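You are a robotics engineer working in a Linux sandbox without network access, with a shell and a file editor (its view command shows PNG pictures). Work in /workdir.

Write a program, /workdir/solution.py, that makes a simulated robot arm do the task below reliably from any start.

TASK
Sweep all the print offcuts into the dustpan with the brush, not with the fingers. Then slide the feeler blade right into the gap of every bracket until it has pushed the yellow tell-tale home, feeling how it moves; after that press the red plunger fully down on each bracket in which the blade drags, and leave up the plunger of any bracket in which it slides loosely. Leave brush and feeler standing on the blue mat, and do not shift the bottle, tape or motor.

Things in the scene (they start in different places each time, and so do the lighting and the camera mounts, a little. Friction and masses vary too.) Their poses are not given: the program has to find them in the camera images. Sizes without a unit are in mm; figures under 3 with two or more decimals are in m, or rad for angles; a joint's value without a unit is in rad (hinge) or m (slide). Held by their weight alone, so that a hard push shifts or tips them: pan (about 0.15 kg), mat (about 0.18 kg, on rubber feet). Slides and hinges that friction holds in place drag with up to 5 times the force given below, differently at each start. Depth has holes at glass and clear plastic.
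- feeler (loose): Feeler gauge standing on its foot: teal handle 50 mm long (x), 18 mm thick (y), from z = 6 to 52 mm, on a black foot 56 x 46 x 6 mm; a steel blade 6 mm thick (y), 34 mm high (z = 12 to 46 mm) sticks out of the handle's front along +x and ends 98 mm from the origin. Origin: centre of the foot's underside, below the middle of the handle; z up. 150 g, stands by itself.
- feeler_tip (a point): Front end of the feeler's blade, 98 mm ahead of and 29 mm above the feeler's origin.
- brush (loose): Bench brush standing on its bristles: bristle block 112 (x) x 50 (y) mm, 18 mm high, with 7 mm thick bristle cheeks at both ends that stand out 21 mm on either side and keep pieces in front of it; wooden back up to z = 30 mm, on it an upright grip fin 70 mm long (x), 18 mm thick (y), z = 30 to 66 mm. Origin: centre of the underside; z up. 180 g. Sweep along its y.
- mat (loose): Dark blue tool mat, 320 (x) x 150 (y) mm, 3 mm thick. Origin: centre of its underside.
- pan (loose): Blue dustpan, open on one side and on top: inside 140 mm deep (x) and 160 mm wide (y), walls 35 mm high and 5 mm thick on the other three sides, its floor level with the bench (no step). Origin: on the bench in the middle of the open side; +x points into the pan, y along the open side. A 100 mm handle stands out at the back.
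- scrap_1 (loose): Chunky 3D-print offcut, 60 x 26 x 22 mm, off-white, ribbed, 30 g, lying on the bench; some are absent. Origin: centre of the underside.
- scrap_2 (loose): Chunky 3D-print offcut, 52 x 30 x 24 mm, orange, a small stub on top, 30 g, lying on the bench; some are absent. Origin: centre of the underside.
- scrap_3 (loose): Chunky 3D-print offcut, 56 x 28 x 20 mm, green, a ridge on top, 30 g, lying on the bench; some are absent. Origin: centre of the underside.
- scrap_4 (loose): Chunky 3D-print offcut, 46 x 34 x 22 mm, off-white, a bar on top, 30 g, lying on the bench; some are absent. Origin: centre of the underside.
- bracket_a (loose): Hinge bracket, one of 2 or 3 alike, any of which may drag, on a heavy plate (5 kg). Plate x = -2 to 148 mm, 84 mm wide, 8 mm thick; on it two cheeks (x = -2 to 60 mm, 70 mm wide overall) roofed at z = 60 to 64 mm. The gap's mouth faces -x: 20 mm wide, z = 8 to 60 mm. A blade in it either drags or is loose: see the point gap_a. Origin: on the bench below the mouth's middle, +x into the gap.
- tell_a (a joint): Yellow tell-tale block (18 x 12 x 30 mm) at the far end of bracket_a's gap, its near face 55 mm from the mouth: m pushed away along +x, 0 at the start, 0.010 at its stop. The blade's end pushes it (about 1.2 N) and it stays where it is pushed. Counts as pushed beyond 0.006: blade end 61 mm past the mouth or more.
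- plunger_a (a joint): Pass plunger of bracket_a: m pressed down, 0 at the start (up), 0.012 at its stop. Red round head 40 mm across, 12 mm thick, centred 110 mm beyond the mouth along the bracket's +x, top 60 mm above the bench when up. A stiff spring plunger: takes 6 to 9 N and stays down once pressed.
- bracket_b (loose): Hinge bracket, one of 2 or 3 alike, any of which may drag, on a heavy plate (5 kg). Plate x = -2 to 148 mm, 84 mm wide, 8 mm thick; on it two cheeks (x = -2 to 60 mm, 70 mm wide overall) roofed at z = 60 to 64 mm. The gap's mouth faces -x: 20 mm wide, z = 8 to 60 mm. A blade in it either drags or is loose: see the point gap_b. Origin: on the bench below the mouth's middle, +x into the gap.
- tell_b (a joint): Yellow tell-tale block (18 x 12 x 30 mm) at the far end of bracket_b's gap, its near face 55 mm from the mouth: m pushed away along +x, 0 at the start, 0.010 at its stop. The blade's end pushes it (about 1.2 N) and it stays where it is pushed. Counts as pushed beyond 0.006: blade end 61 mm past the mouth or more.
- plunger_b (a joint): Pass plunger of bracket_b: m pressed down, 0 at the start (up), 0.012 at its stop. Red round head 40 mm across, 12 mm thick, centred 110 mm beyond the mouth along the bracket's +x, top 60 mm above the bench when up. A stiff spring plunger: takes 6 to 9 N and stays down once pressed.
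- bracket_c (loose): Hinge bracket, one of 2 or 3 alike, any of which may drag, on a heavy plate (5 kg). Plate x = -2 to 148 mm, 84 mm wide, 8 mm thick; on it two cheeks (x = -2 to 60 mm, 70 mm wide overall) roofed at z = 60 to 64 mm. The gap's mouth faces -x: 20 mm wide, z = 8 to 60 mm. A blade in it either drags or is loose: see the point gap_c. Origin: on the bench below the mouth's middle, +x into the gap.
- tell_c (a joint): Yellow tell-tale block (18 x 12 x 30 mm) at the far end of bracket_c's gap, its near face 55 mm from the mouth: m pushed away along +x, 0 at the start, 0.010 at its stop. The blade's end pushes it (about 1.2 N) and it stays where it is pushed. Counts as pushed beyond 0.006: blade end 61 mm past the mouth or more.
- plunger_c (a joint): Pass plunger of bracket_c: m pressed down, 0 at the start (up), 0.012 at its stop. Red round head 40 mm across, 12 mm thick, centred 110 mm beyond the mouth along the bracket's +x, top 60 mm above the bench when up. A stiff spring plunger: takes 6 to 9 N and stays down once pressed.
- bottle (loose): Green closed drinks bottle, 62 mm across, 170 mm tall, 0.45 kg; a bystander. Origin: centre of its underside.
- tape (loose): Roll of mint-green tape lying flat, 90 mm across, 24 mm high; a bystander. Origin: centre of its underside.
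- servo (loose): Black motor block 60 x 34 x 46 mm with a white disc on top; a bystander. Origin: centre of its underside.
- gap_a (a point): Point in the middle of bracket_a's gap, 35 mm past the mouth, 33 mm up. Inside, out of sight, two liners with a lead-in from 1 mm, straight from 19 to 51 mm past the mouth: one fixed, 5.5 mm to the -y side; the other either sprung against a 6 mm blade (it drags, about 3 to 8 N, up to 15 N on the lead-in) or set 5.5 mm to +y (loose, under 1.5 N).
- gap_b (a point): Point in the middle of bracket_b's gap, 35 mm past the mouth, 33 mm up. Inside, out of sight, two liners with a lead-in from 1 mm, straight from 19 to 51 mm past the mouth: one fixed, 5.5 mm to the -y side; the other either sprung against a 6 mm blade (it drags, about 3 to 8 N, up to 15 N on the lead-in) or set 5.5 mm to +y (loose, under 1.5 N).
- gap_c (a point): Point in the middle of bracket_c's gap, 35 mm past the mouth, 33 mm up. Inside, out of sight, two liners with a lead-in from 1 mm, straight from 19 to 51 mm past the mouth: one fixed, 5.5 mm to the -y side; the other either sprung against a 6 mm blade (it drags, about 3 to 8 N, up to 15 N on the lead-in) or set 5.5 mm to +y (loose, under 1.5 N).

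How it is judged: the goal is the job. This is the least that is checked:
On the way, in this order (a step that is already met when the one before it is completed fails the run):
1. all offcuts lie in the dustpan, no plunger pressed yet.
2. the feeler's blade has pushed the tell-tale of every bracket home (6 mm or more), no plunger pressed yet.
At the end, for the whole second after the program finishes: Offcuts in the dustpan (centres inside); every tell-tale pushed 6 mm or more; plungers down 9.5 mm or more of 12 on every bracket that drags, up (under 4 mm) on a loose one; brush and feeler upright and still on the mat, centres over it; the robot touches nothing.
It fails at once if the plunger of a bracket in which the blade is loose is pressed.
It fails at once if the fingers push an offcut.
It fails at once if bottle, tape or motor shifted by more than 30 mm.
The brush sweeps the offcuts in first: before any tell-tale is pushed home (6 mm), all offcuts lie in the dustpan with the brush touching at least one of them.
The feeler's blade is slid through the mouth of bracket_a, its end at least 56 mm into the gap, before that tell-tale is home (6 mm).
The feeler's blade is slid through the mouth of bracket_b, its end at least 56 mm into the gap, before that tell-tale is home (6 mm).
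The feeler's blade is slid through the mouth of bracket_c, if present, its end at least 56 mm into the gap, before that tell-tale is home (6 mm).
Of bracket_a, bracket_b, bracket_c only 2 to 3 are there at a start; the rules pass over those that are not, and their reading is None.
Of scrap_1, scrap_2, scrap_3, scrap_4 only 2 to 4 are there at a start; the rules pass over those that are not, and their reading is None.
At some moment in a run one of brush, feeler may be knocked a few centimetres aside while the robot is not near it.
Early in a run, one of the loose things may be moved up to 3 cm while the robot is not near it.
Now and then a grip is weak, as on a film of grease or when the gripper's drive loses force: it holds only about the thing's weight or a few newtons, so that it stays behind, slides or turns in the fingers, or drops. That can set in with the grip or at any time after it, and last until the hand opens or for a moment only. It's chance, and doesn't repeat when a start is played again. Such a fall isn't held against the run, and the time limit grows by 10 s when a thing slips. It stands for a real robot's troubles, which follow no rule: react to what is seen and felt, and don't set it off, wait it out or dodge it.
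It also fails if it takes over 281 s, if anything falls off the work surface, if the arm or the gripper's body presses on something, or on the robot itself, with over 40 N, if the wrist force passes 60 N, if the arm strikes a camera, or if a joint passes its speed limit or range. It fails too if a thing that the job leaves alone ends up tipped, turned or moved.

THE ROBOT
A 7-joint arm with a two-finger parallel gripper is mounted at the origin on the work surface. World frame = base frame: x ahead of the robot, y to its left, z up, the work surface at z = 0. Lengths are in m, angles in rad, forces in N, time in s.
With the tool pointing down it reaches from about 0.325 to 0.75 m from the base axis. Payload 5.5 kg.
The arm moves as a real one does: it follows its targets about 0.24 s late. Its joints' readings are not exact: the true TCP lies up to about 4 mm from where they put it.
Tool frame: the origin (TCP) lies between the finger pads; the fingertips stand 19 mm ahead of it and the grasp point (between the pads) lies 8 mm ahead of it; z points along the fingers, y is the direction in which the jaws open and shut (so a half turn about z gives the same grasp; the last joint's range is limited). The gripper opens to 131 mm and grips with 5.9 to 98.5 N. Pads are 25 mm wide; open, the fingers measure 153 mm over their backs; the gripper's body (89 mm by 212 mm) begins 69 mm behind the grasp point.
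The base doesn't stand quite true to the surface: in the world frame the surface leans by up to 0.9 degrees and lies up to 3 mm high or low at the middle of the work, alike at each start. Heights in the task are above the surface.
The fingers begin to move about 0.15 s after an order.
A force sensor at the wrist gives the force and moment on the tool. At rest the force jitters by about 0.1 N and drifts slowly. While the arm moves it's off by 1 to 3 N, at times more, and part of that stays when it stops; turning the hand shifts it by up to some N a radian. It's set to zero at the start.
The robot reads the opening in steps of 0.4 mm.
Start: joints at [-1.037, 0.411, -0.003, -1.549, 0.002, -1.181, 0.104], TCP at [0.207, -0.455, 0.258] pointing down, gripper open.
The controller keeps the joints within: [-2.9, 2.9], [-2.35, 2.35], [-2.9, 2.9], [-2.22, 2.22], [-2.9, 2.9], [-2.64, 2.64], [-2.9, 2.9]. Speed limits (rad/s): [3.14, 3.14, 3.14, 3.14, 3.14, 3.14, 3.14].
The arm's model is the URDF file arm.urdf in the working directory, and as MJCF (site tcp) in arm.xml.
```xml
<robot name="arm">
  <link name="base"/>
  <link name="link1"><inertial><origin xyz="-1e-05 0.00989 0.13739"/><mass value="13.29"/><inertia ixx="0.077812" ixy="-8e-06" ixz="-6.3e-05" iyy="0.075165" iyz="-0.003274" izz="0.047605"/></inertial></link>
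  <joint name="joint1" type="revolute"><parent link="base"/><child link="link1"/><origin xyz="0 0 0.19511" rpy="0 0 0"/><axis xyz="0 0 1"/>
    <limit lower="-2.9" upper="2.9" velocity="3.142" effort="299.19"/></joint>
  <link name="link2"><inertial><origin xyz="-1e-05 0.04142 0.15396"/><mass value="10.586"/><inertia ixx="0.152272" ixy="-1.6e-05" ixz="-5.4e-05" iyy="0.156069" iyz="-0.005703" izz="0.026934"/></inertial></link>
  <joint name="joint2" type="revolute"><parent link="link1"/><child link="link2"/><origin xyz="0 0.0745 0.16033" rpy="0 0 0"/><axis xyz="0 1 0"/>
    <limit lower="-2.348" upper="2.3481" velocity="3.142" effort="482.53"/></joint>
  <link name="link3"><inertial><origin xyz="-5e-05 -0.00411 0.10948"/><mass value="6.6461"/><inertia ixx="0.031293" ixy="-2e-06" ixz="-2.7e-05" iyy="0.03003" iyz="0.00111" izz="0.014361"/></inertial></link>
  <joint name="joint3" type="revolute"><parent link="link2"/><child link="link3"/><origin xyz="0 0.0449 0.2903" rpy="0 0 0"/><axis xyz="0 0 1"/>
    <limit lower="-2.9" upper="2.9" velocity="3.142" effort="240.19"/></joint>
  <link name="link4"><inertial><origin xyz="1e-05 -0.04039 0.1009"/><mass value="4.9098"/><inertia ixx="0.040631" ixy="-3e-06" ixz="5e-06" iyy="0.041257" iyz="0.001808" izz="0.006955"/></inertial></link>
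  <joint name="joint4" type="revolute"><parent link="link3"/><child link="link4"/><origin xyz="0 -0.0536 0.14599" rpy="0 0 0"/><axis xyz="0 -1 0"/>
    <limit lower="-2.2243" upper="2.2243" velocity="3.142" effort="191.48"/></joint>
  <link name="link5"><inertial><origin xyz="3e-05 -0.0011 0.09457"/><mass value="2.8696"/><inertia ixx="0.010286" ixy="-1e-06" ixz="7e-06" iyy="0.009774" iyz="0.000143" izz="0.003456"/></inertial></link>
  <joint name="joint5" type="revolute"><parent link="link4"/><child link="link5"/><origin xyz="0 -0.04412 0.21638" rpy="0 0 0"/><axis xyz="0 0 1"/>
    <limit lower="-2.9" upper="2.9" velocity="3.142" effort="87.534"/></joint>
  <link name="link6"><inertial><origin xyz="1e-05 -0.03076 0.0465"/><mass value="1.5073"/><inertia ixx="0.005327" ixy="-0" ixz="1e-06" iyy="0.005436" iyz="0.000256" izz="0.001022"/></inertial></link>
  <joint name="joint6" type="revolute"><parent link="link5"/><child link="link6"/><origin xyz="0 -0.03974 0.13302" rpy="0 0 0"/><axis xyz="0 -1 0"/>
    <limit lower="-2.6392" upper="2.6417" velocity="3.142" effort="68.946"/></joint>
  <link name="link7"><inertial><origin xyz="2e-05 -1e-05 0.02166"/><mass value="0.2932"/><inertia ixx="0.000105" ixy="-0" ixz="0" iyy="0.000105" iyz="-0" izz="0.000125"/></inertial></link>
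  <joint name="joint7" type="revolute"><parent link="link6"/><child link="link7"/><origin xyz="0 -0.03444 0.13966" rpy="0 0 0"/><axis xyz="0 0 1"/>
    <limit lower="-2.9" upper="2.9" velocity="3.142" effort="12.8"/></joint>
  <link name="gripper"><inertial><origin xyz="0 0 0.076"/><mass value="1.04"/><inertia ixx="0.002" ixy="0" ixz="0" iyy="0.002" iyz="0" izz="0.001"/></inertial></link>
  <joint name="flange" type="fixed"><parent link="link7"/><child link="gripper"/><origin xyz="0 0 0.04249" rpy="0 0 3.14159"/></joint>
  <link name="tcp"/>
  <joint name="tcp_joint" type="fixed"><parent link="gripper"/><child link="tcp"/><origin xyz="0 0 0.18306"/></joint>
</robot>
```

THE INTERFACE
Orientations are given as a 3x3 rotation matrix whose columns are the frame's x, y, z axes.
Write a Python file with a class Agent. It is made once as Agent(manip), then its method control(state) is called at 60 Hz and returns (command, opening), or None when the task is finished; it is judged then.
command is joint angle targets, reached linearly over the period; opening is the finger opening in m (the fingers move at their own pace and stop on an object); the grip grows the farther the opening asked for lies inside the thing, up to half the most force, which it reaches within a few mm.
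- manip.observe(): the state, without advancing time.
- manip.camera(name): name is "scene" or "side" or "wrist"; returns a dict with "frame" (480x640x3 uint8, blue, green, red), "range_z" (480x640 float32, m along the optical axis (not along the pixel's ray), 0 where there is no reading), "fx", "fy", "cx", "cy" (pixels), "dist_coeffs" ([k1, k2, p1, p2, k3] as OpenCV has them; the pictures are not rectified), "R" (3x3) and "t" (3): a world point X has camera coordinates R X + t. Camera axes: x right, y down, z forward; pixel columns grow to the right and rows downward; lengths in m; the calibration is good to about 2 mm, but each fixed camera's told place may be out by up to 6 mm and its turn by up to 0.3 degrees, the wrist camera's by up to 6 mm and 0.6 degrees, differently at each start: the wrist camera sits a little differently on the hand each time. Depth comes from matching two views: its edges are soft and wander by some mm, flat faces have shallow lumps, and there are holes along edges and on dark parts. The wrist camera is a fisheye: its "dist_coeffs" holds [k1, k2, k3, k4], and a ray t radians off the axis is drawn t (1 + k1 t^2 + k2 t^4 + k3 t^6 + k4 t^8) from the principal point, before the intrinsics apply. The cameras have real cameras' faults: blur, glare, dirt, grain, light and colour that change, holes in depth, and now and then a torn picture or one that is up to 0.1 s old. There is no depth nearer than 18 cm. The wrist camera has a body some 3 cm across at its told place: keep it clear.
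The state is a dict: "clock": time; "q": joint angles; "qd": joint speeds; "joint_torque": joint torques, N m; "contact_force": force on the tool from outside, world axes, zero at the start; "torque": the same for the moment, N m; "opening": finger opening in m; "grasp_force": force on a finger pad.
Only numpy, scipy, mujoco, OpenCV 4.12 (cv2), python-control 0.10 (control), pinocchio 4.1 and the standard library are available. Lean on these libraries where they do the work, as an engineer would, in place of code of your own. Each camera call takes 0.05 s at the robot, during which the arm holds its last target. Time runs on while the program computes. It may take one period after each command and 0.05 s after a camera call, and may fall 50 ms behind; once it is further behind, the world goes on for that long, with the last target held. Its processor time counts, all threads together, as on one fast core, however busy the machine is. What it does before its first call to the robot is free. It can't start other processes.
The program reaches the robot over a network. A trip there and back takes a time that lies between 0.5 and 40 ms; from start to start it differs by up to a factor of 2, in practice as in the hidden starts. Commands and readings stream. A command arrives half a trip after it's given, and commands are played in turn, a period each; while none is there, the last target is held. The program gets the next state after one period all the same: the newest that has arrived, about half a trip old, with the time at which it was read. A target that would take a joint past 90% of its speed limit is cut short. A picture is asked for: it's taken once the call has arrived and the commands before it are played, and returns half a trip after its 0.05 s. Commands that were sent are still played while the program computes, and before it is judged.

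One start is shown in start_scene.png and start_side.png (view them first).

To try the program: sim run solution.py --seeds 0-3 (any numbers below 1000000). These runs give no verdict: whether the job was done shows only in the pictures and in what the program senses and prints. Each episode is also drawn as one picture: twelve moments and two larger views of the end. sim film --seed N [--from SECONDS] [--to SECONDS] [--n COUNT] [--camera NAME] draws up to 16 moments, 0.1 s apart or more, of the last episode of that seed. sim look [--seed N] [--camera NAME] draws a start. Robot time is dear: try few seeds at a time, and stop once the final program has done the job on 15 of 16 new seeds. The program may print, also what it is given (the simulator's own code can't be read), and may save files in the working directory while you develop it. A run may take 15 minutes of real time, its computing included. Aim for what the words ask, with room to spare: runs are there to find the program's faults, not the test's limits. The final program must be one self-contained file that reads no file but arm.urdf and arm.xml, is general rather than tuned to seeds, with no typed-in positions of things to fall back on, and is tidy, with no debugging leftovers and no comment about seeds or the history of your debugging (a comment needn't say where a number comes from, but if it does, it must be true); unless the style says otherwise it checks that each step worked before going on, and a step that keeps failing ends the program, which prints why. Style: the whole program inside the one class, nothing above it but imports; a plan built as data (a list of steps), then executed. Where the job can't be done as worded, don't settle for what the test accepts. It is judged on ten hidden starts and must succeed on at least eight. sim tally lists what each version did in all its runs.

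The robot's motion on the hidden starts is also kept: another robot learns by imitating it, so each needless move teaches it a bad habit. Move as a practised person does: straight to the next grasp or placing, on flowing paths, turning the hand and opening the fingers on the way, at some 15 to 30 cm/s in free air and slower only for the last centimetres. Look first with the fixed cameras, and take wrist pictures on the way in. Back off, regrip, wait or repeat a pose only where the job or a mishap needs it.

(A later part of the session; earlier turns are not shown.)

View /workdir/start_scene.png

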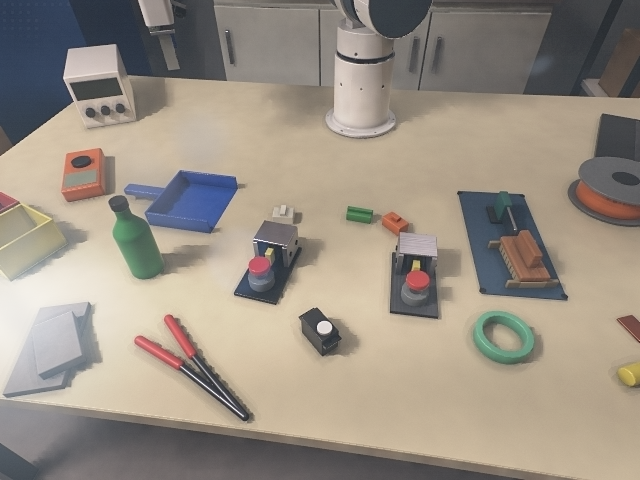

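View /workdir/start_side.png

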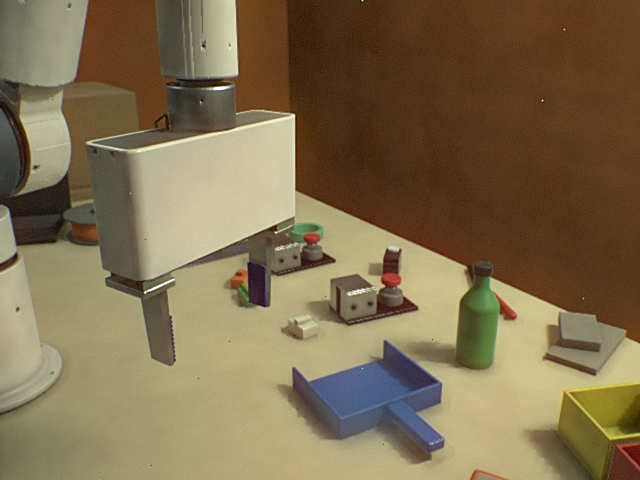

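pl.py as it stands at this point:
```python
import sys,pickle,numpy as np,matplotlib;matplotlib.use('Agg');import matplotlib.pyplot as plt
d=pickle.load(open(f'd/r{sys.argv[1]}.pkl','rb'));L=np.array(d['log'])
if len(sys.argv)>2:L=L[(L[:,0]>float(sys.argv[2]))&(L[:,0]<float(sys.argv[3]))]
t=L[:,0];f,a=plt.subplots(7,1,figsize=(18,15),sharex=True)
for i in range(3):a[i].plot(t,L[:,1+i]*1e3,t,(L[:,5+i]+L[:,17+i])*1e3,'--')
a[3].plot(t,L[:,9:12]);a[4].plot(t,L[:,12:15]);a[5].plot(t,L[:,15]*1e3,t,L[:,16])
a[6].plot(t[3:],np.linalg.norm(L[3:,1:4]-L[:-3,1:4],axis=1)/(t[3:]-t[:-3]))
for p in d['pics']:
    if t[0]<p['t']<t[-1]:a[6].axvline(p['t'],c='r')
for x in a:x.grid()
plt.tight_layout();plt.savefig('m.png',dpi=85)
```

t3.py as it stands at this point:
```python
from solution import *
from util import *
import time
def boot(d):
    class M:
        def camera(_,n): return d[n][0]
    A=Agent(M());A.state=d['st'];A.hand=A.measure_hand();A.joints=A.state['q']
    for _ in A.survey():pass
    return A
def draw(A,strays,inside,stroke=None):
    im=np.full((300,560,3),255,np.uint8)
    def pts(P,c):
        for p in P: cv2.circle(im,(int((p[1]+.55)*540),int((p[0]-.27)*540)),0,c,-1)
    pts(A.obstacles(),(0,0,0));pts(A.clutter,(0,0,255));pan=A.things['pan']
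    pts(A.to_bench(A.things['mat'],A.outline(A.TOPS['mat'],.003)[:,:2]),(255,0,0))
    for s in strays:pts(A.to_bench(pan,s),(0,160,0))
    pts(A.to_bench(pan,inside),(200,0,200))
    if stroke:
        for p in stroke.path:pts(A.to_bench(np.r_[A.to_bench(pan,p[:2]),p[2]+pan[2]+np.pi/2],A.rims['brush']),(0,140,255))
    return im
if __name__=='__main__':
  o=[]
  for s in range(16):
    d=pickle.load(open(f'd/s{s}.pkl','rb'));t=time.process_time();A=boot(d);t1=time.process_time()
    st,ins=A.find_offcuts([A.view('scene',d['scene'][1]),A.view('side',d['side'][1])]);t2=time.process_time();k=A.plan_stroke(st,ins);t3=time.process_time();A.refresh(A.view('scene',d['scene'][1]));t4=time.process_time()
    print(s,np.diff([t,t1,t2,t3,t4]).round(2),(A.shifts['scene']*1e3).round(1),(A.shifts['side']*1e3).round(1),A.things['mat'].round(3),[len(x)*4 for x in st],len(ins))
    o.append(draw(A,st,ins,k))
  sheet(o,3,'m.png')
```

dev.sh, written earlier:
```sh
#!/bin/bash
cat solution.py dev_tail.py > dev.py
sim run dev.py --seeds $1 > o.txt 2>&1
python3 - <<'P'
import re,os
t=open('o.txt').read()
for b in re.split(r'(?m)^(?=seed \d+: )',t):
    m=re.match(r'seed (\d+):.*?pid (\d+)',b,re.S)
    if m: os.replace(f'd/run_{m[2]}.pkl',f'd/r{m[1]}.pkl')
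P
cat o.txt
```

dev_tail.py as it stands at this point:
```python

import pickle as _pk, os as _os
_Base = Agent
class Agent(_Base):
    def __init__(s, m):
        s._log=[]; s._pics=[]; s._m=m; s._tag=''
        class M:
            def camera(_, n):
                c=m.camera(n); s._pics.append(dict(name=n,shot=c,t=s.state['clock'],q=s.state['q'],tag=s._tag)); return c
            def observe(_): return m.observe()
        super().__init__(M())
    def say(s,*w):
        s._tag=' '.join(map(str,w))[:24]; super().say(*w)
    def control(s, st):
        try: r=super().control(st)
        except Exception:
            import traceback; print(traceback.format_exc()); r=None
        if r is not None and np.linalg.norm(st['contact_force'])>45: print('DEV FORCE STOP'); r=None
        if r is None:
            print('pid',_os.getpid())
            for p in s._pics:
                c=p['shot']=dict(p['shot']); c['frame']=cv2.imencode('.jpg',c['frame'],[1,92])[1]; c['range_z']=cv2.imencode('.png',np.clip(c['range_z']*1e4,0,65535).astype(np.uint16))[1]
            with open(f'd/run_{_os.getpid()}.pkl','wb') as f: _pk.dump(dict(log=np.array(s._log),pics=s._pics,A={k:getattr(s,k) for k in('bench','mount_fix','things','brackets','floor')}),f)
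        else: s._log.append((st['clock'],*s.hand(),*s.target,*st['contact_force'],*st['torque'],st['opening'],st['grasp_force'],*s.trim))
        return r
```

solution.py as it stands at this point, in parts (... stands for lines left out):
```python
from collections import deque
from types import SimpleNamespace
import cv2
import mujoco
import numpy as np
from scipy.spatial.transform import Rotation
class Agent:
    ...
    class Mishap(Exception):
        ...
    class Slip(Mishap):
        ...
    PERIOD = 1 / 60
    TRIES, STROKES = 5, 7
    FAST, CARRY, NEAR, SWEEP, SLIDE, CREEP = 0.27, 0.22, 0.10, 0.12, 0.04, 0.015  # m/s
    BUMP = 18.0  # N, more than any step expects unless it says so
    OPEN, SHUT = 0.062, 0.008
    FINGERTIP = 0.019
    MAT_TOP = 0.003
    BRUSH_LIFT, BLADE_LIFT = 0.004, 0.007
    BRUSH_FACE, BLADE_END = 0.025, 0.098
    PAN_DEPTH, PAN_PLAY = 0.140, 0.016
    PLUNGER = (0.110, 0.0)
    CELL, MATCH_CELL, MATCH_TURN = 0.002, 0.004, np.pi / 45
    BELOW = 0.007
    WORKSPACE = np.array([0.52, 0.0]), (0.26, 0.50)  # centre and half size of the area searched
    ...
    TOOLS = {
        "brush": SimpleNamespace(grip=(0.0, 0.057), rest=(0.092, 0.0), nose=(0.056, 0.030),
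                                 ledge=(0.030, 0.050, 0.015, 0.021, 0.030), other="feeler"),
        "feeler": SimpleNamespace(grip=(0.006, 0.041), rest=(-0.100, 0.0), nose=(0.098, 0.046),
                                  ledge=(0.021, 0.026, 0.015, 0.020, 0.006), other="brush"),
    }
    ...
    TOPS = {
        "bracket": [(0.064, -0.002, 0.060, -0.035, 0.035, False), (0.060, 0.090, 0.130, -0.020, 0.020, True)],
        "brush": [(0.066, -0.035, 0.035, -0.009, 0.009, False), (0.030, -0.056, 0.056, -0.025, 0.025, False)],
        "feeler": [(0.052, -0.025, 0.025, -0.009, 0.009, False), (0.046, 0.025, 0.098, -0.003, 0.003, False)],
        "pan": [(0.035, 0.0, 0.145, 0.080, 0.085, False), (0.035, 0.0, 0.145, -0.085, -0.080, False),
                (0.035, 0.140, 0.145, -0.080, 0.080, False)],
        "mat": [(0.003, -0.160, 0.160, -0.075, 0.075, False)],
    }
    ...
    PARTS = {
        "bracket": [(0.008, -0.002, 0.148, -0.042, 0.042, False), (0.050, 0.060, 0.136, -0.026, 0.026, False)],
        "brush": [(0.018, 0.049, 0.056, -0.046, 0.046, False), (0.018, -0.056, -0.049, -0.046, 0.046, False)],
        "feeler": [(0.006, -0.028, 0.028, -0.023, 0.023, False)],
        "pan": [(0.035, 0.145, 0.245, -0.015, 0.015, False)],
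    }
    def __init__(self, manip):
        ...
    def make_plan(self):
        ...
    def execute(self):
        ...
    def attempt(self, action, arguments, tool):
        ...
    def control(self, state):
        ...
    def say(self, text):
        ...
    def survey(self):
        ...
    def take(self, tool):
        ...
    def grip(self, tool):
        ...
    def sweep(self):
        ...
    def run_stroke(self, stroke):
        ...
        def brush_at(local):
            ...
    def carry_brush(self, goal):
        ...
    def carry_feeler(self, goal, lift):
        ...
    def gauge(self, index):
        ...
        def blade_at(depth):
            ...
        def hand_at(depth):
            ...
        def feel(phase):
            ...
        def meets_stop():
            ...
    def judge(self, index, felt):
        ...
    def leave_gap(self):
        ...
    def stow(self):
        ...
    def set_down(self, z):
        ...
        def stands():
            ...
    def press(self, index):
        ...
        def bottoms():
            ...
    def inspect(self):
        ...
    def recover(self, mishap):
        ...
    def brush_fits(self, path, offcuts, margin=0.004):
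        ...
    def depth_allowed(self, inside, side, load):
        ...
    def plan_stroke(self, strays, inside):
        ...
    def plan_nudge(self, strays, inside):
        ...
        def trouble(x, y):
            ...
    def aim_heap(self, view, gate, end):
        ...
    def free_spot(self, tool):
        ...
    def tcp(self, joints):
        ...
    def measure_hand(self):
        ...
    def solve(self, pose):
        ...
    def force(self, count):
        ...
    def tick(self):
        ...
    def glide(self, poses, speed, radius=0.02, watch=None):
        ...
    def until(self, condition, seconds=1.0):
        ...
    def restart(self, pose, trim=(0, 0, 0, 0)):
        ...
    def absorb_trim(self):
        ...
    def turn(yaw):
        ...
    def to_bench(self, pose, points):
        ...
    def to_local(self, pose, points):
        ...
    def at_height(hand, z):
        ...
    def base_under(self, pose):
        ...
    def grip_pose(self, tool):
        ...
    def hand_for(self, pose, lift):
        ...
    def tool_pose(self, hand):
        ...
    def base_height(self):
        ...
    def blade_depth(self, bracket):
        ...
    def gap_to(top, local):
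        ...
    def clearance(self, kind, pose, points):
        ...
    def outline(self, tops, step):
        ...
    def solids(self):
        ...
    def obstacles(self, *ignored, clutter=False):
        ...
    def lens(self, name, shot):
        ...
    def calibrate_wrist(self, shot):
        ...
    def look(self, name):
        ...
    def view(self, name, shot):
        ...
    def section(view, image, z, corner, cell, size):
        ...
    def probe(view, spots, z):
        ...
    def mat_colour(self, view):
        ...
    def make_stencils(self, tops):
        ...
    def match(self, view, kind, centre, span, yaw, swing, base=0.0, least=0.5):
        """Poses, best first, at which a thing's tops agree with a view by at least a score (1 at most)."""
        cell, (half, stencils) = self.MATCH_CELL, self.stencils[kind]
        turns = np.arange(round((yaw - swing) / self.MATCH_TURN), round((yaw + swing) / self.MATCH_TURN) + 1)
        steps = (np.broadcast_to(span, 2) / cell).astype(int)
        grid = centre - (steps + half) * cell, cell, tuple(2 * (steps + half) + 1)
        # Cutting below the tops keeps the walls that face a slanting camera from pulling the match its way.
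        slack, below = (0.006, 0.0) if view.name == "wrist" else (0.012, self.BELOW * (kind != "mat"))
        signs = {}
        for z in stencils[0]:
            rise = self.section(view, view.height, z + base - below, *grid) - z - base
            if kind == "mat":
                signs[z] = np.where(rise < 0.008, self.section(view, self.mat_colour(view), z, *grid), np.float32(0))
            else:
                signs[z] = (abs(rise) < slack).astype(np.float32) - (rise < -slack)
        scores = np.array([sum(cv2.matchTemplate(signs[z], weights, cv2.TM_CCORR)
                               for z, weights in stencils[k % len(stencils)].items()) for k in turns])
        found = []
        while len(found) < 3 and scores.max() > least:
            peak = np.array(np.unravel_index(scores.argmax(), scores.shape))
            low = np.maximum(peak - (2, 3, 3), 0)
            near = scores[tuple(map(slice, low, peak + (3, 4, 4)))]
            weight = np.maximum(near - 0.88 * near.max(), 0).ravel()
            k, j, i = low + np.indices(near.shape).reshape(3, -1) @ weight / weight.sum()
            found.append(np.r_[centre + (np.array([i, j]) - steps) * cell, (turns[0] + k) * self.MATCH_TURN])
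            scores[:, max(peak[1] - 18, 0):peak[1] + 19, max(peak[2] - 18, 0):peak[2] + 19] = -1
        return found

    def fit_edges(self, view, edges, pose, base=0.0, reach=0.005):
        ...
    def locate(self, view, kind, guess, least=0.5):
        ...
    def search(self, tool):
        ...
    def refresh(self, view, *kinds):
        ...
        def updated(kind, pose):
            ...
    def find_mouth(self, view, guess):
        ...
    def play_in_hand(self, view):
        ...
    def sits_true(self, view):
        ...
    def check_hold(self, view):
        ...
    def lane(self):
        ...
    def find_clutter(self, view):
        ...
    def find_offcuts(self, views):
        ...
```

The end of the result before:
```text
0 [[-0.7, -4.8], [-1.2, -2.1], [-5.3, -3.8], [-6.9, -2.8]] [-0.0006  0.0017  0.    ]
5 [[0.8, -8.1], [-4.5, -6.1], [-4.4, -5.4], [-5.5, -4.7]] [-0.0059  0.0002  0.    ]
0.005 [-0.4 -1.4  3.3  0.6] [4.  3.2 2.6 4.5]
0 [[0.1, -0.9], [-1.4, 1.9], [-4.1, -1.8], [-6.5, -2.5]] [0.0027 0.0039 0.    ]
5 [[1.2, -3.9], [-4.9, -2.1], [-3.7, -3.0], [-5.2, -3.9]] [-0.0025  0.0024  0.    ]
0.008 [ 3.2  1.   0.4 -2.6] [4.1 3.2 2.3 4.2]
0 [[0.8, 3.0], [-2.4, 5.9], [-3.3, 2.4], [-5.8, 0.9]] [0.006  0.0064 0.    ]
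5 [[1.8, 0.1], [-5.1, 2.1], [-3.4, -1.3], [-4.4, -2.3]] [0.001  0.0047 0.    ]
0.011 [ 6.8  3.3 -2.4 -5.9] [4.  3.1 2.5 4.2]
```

```bash
cd /workdir; sed -i '/^    BELOW = 0.007/d; s/self.BELOW \* /0.006 * /' solution.py
python3 - <<'E'
t=open('dev_tail.py').read()
t=t.replace("    def control(s, st):","""    def play_in_hand(s,v):
        r=super().play_in_hand(v); s.say(f'   play {s.held.name} {np.round(np.array(r)*1e3,1)} x={s.held.x*1e3:.1f} z={s.held.z*1e3:.1f} floor {v.floor*1e3:.1f}/{s.floor*1e3:.1f}'); return r
    def find_mouth(s,v,g):
        g0=g.copy(); r=super().find_mouth(v,g); s.say(f'   mouth {r.round(4)} moved {((r-g0)*1e3).round(1)}'); return r
    def judge(s,i,f):
        a=np.array(f['in']); s.say(f'   deepest {a[-1,0]*1e3:.1f} force {a[-1,1]:.1f} side max {a[:,2].min():.1f} {a[:,2].max():.1f} trim {s._trim*1e3:.1f}'); return super().judge(i,f)
    def absorb_trim(s):
        s._trim=s.trim[1]; super().absorb_trim()
    def find_offcuts(s,v):
        r=super().find_offcuts(v); s.say(f'   offcuts {[(len(c)*4,(c.mean(0)*1e3).round().tolist()) for c in r[0]]} inside {len(r[1])*4} pan {s.things["pan"].round(4)}'); s._oc.append((s.state['clock'],r,dict(s.things))); return r
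    def aim_heap(s,v,g,e):
        r=super().aim_heap(v,g,e); s.say(f'   aim {g.round(3)} {e.round(3)} -> {r[-1].round(3)}'); return r
    def run_stroke(s,k):
        s.say(f'   stroke {np.round(k.path,3).tolist()}'); yield from super().run_stroke(k)
    def locate(s,v,k,g,least=.5):
        r=super().locate(v,k,g,least)
        if r is None or v.name=='wrist' and k!='pan' or s.state['clock']>.5 and np.linalg.norm((r-g)[:2])>.009: s.say(f'   locate {v.name} {k} {None if r is None else ((r-g)*1e3).round(1)}')
        return r
    def control(s, st):""").replace("s._log=[];","s._log=[]; s._oc=[];").replace("*s.hand()","*s.hand").replace("pics=s._pics,","pics=s._pics,oc=s._oc,").replace("'mount_fix'","'shifts'").replace(">45",">55")
open('dev_tail.py','w').write(t)
E
./dev.sh 1-2
```

```text
seed 1: ran (49.3 s, 0.31 s of it while the program computed)
  peaks (forces smoothed over 0.04 s; joint_speed as a share of its limit): {'wrist_N': 27.19, 'joint_speed': 0.3}
  printed:
       0.0 s  found 3 brackets
       4.4 s     locate wrist brush [-1.7  2.7 60.1]
       5.5 s     locate scene feeler None
       6.0 s     play brush [ 0.5 -0.6] x=0.0 z=56.3 floor -4.8/-4.8
       6.0 s     offcuts [(2188, [-148.0, -5.0]), (1760, [-225.0, 30.0]), (1840, [-312.0, 24.0])] inside 0 pan [ 0.472  -0.2819 -1.5336]
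       6.0 s     stroke [[-0.377, 0.024, -0.05], [-0.065, 0.008, -0.013], [-0.017, 0.008, 0.0]]
       7.8 s     play brush [ 0. -1.] x=-0.5 z=56.3 floor -5.0/-4.8
      10.9 s     offcuts [(5876, [-70.0, -2.0])] inside 0 pan [ 0.472  -0.2819 -1.5336]
      10.9 s     aim [-0.065  0.008 -0.013] [-0.017  0.008  0.   ] -> [-0.017  0.016  0.   ]
      12.7 s     offcuts [] inside 5488 pan [ 0.472  -0.2819 -1.5336]
      12.7 s  offcuts in the pan after 1 stroke(s)
      16.1 s     locate scene feeler None
      16.4 s     play brush [ 1.  -0.7] x=-0.5 z=56.3 floor -4.9/-4.8
      19.3 s     locate wrist feeler [0.7 2.7 2.7]
      21.0 s     play feeler [-1.  -0.5] x=6.0 z=41.4 floor -5.0/-5.0
      23.1 s     play feeler [-0.5 -0.5] x=7.0 z=41.4 floor -5.0/-5.0
      23.1 s     mouth [0.5817 0.1611 0.1101] moved [ 0.6  1.2 24. ]
      27.4 s     deepest 65.8 force -9.2 side max -0.6 0.5 trim 0.0
      27.4 s  bracket 1 resists with -0.2 N going in and 0.1 N coming out: it is loose
      28.9 s     play feeler [-0.5 -0.5] x=7.0 z=41.4 floor -5.1/-5.0
      28.9 s     mouth [ 0.5594  0.0195 -0.0323] moved [4.9 2.4 2.6]
      33.7 s     deepest 65.6 force -18.5 side max -6.2 0.5 trim -2.2
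      33.7 s  bracket 2 resists with 10.9 N going in and 12.3 N coming out: it drags
      35.3 s     play feeler [-0.5 -0.7] x=7.0 z=41.4 floor -5.0/-5.1
      35.3 s     mouth [ 0.5539 -0.1196  0.0566] moved [ 2.8  2.8 11. ]
      39.6 s     deepest 65.4 force -5.8 side max -0.3 0.8 trim 0.0
      39.6 s  bracket 3 resists with -0.1 N going in and 0.1 N coming out: it is loose
      41.9 s     play feeler [-0.5 -0.7] x=7.0 z=41.4 floor -5.0/-5.0
      47.1 s  plunger 2 pressed by 11.8 mm
      47.8 s     locate scene feeler [-23.   40.2 204.4]
      47.8 s  job done
    pid 17816
seed 2: ran (61.61 s, 0.38 s of it while the program computed)
  peaks (forces smoothed over 0.04 s; joint_speed as a share of its limit): {'wrist_N': 27.19, 'joint_speed': 0.28}
  printed:
       0.0 s  found 3 brackets
       4.2 s     locate wrist brush [-4.1  3.1 25.3]
       5.3 s     locate scene feeler None
       5.8 s     play brush [ 0.  -0.6] x=0.0 z=59.1 floor -7.0/-7.0
       5.8 s     offcuts [(1884, [-141.0, -16.0]), (2068, [-308.0, -31.0]), (2168, [-401.0, -17.0])] inside 0 pan [ 0.4785 -0.2793 -1.6437]
       5.8 s     stroke [[-0.493, -0.029, 0.05], [-0.065, -0.008, 0.012], [-0.017, -0.008, 0.0]]
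       7.0 s     play brush [ 2.  -0.9] x=-0.0 z=59.1 floor -6.8/-7.0
      10.6 s     offcuts [(5232, [-78.0, -20.0])] inside 0 pan [ 0.4785 -0.2793 -1.6437]
      10.6 s     aim [-0.065 -0.008  0.012] [-0.017 -0.008  0.   ] -> [-0.017  0.01   0.   ]
      11.4 s  sweep: the hand met resistance
      14.0 s     locate wrist brush [0.4 0.4 2.2]
      15.6 s     play brush [-0.5  0. ] x=0.0 z=55.1 floor -5.2/-5.2
      15.6 s     offcuts [(2768, [-28.0, -8.0])] inside 2940 pan [ 0.4785 -0.2793 -1.6437]
      15.6 s     stroke [[-0.121, 0.011, -0.2], [-0.065, 0.0, -0.05], [-0.017, 0.0, 0.0]]
      16.3 s     play brush [-0.5  0.2] x=0.5 z=55.1 floor -5.3/-5.2
      18.8 s     offcuts [] inside 4924 pan [ 0.4785 -0.2793 -1.6437]
      18.8 s  offcuts in the pan after 1 stroke(s)
      22.2 s     locate scene feeler None
      22.5 s     play brush [-0.5  0.2] x=0.5 z=55.1 floor -7.1/-5.2
      25.4 s     locate wrist feeler [1.7 3.  5.1]
      27.1 s     play feeler [-1.5 -0.4] x=6.0 z=42.7 floor -6.8/-6.8
      29.0 s     play feeler [ 0.  -0.4] x=7.5 z=42.7 floor -6.4/-6.8
      29.0 s     mouth [ 0.5598  0.1562 -0.0907] moved [-0.8  1.  24.3]
      33.5 s     deepest 65.0 force -15.0 side max -5.3 0.7 trim -1.8
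      33.5 s  bracket 1 resists with 8.5 N going in and 8.2 N coming out: it drags
      35.0 s     play feeler [ 0.  -0.5] x=7.5 z=42.7 floor -6.1/-6.4
      35.0 s     mouth [ 0.5662  0.0161 -0.0966] moved [ 0.6  2.1 20.9]
      39.7 s     deepest 65.3 force -18.5 side max -6.0 1.4 trim -1.2
      39.7 s  bracket 2 resists with 8.6 N going in and 8.7 N coming out: it drags
      41.6 s     play feeler [-0.5 -0.7] x=7.5 z=42.7 floor -5.6/-6.1
      41.6 s     mouth [ 0.5858 -0.1239  0.0394] moved [ 1.3  4.3 14.2]
      46.2 s     deepest 65.2 force -17.5 side max -6.6 0.5 trim -5.4
      46.2 s  bracket 3 resists with 7.7 N going in and 8.7 N coming out: it drags
      48.9 s     play feeler [-1.  -0.9] x=7.5 z=42.7 floor -6.7/-5.6
      53.9 s  plunger 1 pressed by 11.9 mm
      56.6 s  plunger 2 pressed by 11.9 mm
      59.4 s  plunger 3 pressed by 11.9 mm
      60.0 s     locate scene feeler [-15.2  26.5 199.5]
      60.0 s  job done
    pid 17815
seed 1 drawn, picture: /workdir/pics/film_26_1.png
seed 2 drawn, picture: /workdir/pics/film_26_2.png
2 run
```

```bash
cd /workdir; python3 pl.py 2 5 20; sim film --seed 2 --from 49 --to 52 --n 12 --camera side
```

View /workdir/m.png

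View /workdir/pics/film_26_2.png

```text
picture: /workdir/pics/part_1_2.png
```

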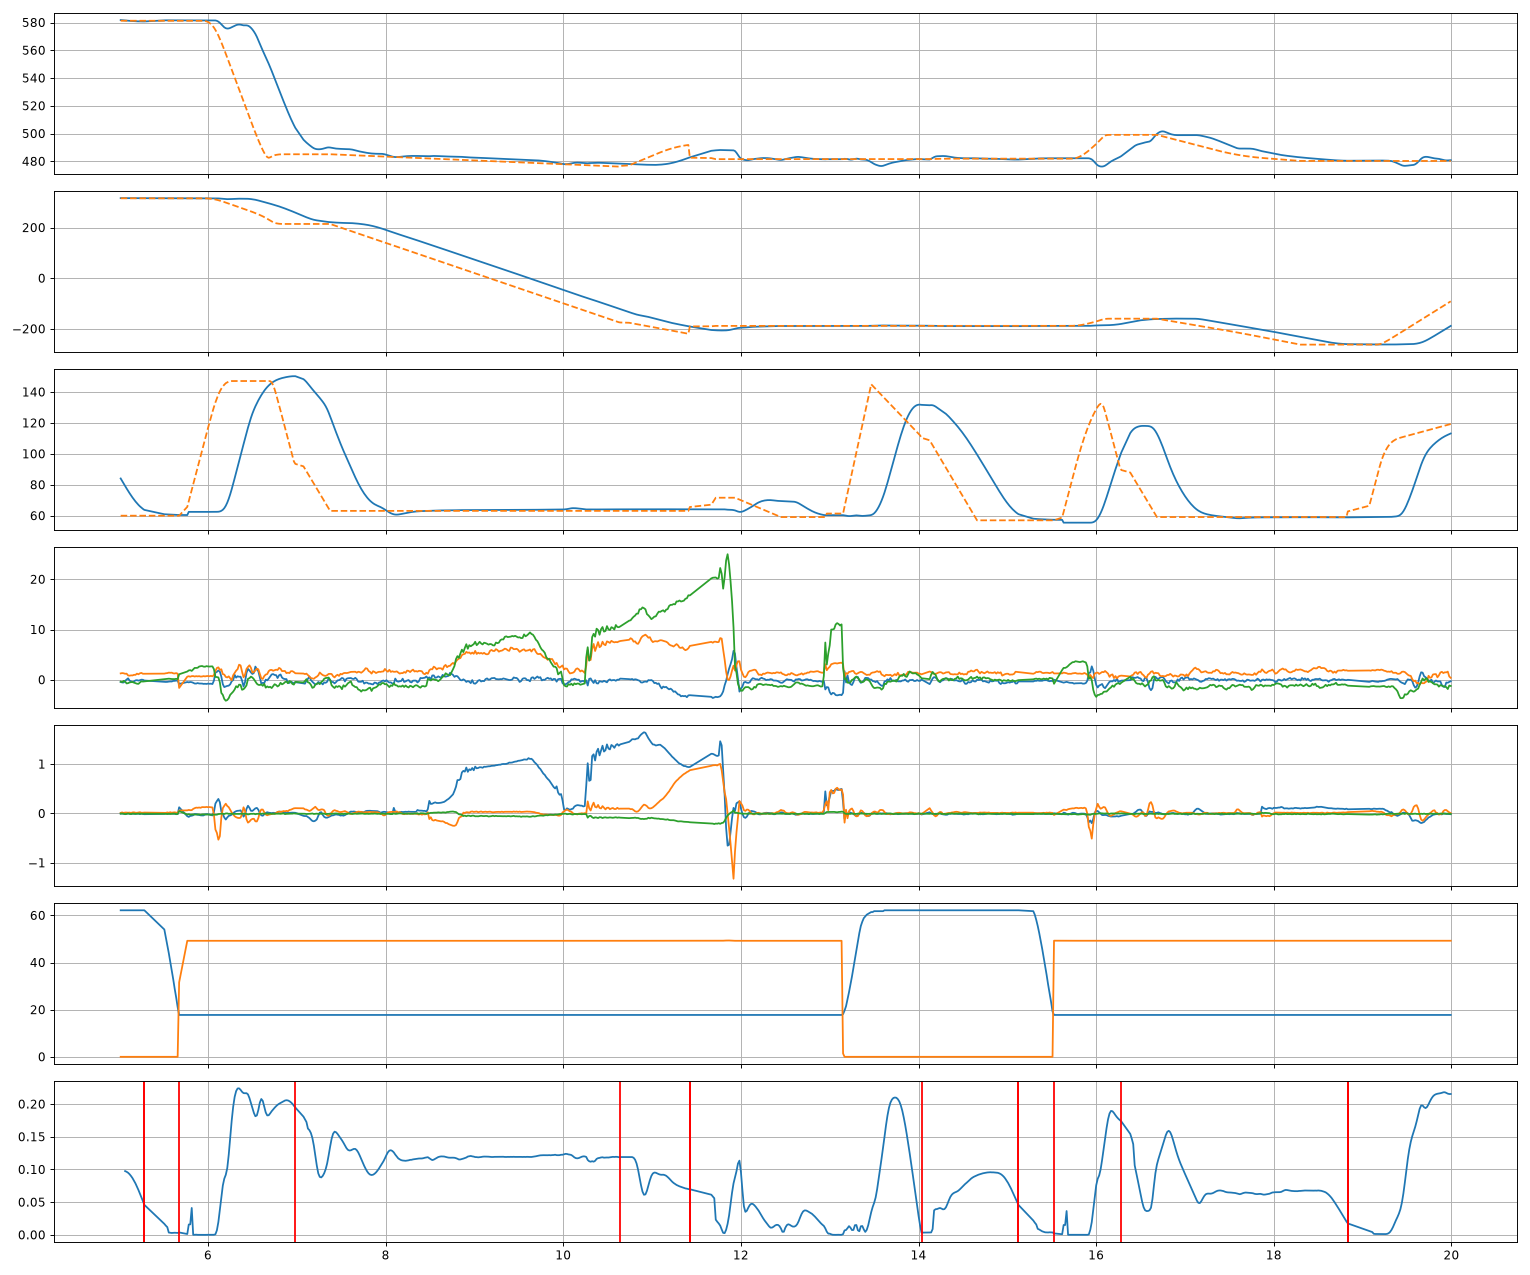

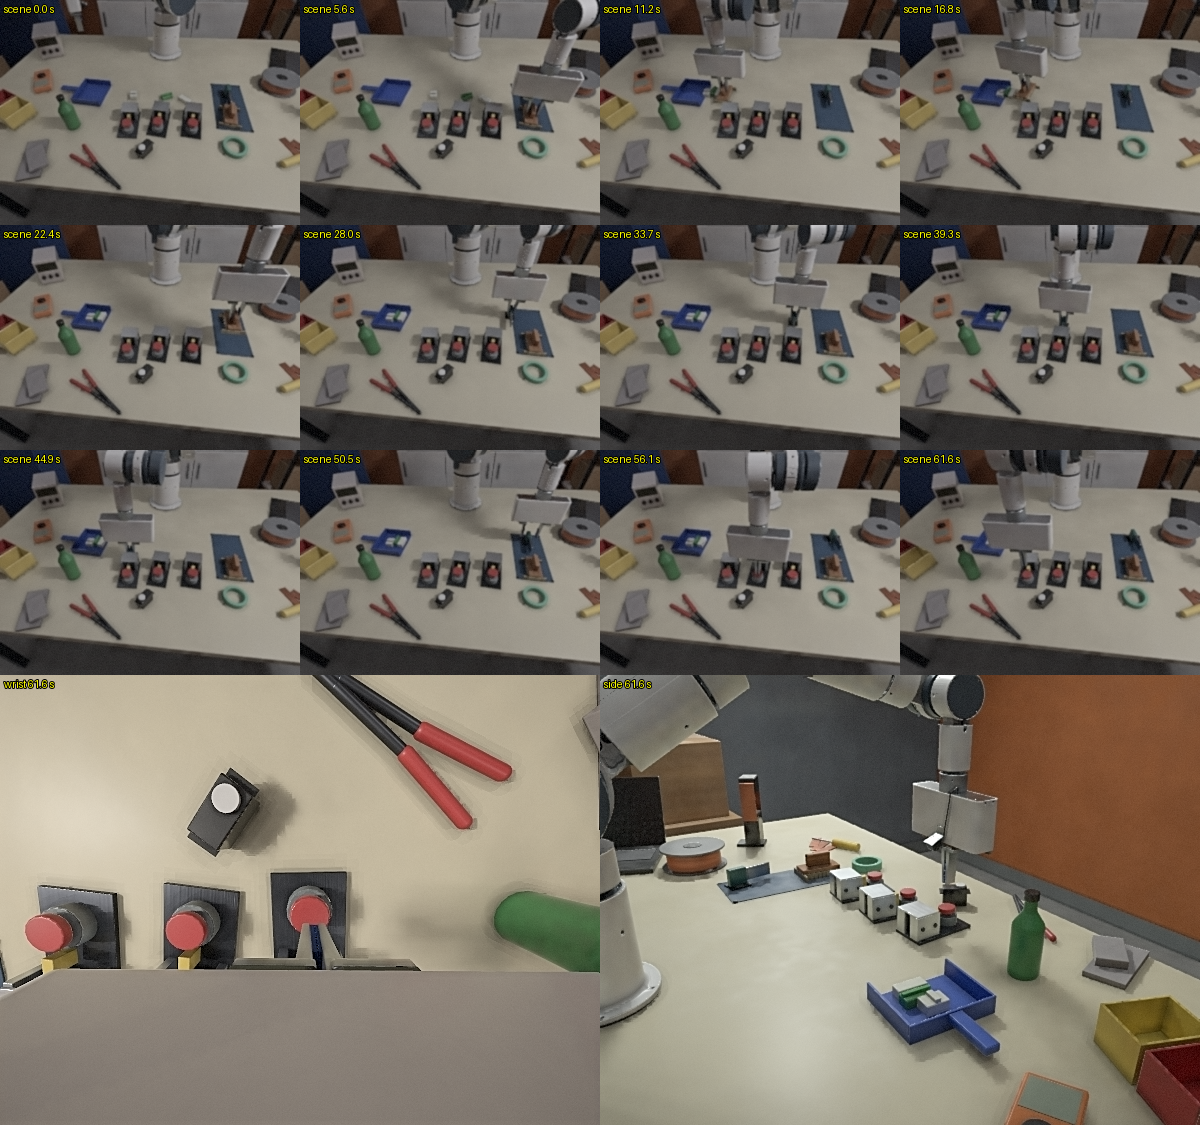

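View /workdir/pics/part_1_2.png

```bash
cd /workdir; python3 pl.py 2 19 62
```

View /workdir/m.png

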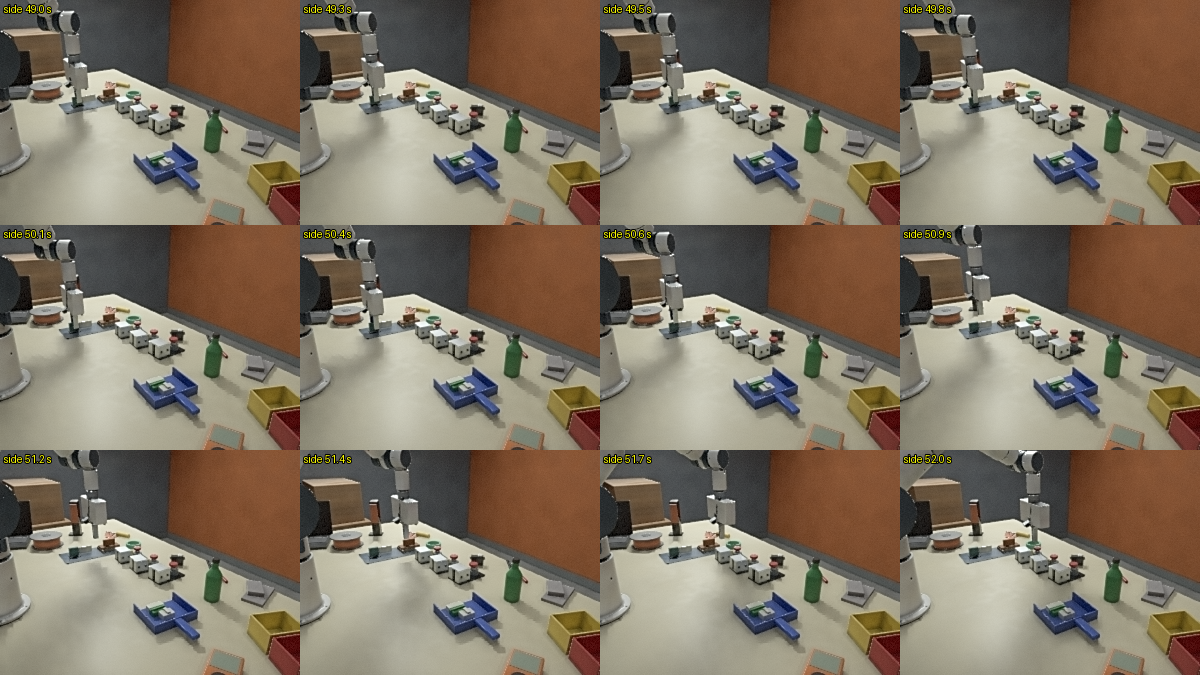

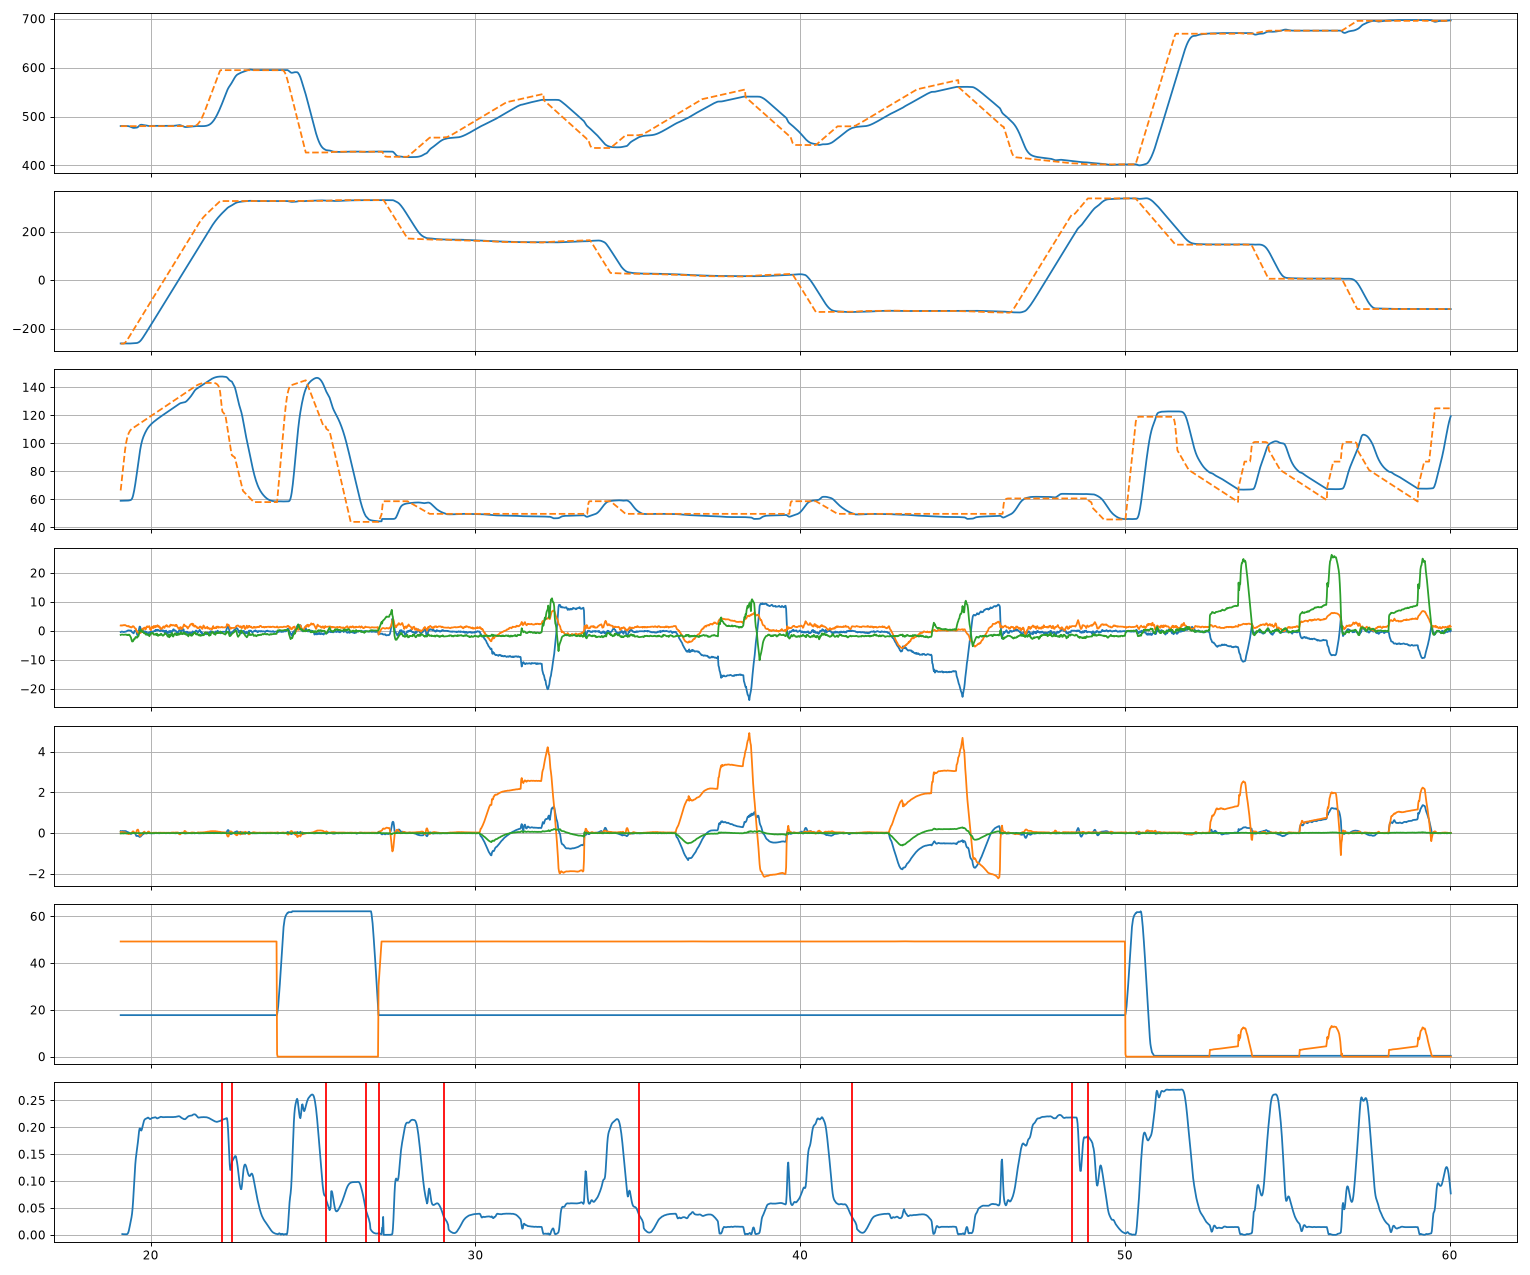

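```bash
cd /workdir; cat > t5.py <<'E'
from t3 import *
def bootrun(seed):
    d=load(seed);P=d['pics']
    st=dict(q=P[0]['q'],opening=.131,clock=0)
    A=boot({'st':st,**{p['name']:[p['shot']] for p in P[:3]}});return A,d
def overlay(A,v,kind,p,im,base=0,c=(255,0,255)):
    for z,x0,x1,y0,y1,r in A.TOPS[kind]:
        P=np.c_[A.to_bench(p,[[x0,y0],[x1,y0],[x1,y1],[x0,y1]]),[z+base]*4]
        u=(P-v.eye)@v.R@v.K.T;cv2.polylines(im,[(u[:,:2]/u[:,2:]).round().astype(np.int32)],True,c)
def hmap(v): return cv2.applyColorMap(np.clip(np.nan_to_num(v.height,posinf=0)/.075*255,0,255).astype(np.uint8),cv2.COLORMAP_TURBO)
if __name__=='__main__':
  o=[]
  for s in (1,2):
    A,d=bootrun(s);v=A.view('scene',d['pics'][-1]['shot']);p=d['A']['things']['feeler']
    q=np.r_[A.to_bench(A.things['mat'],[-.1,0]),A.things['mat'][2]]
    for l in (.5,.6,.7,.8):print(l,A.match(v,'feeler',q[:2],.06,0,.5,.003,l),A.match(v,'feeler',q[:2],.008,0,.1,.003,l))
    for im in (cv2.remap(v.frame,*A.lenses['scene'][1],1),hmap(v)):
        overlay(A,v,'feeler',p,im,.003);overlay(A,v,'feeler',q,im,.003,(0,255,0));o.append(cv2.resize(im[150:320,420:590],None,fx=4,fy=4,interpolation=0))
  sheet(o,2,'m.png')
E
python3 t5.py
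```

View /workdir/m.png

```text
   0.0 s  found 3 brackets
0.5 [array([0.38760584, 0.36359977, 0.26181719])] []
0.6 [array([0.38760584, 0.36359977, 0.26181719])] []
0.7 [array([0.38760584, 0.36359977, 0.26181719])] []
0.8 [array([0.38760584, 0.36359977, 0.26181719])] []
   0.0 s  found 3 brackets
0.5 [array([0.37786285, 0.36388036, 0.13109086])] []
0.6 [array([0.37786285, 0.36388036, 0.13109086])] []
0.7 [array([0.37786285, 0.36388036, 0.13109086])] []
0.8 [array([0.37786285, 0.36388036, 0.13109086])] []
```

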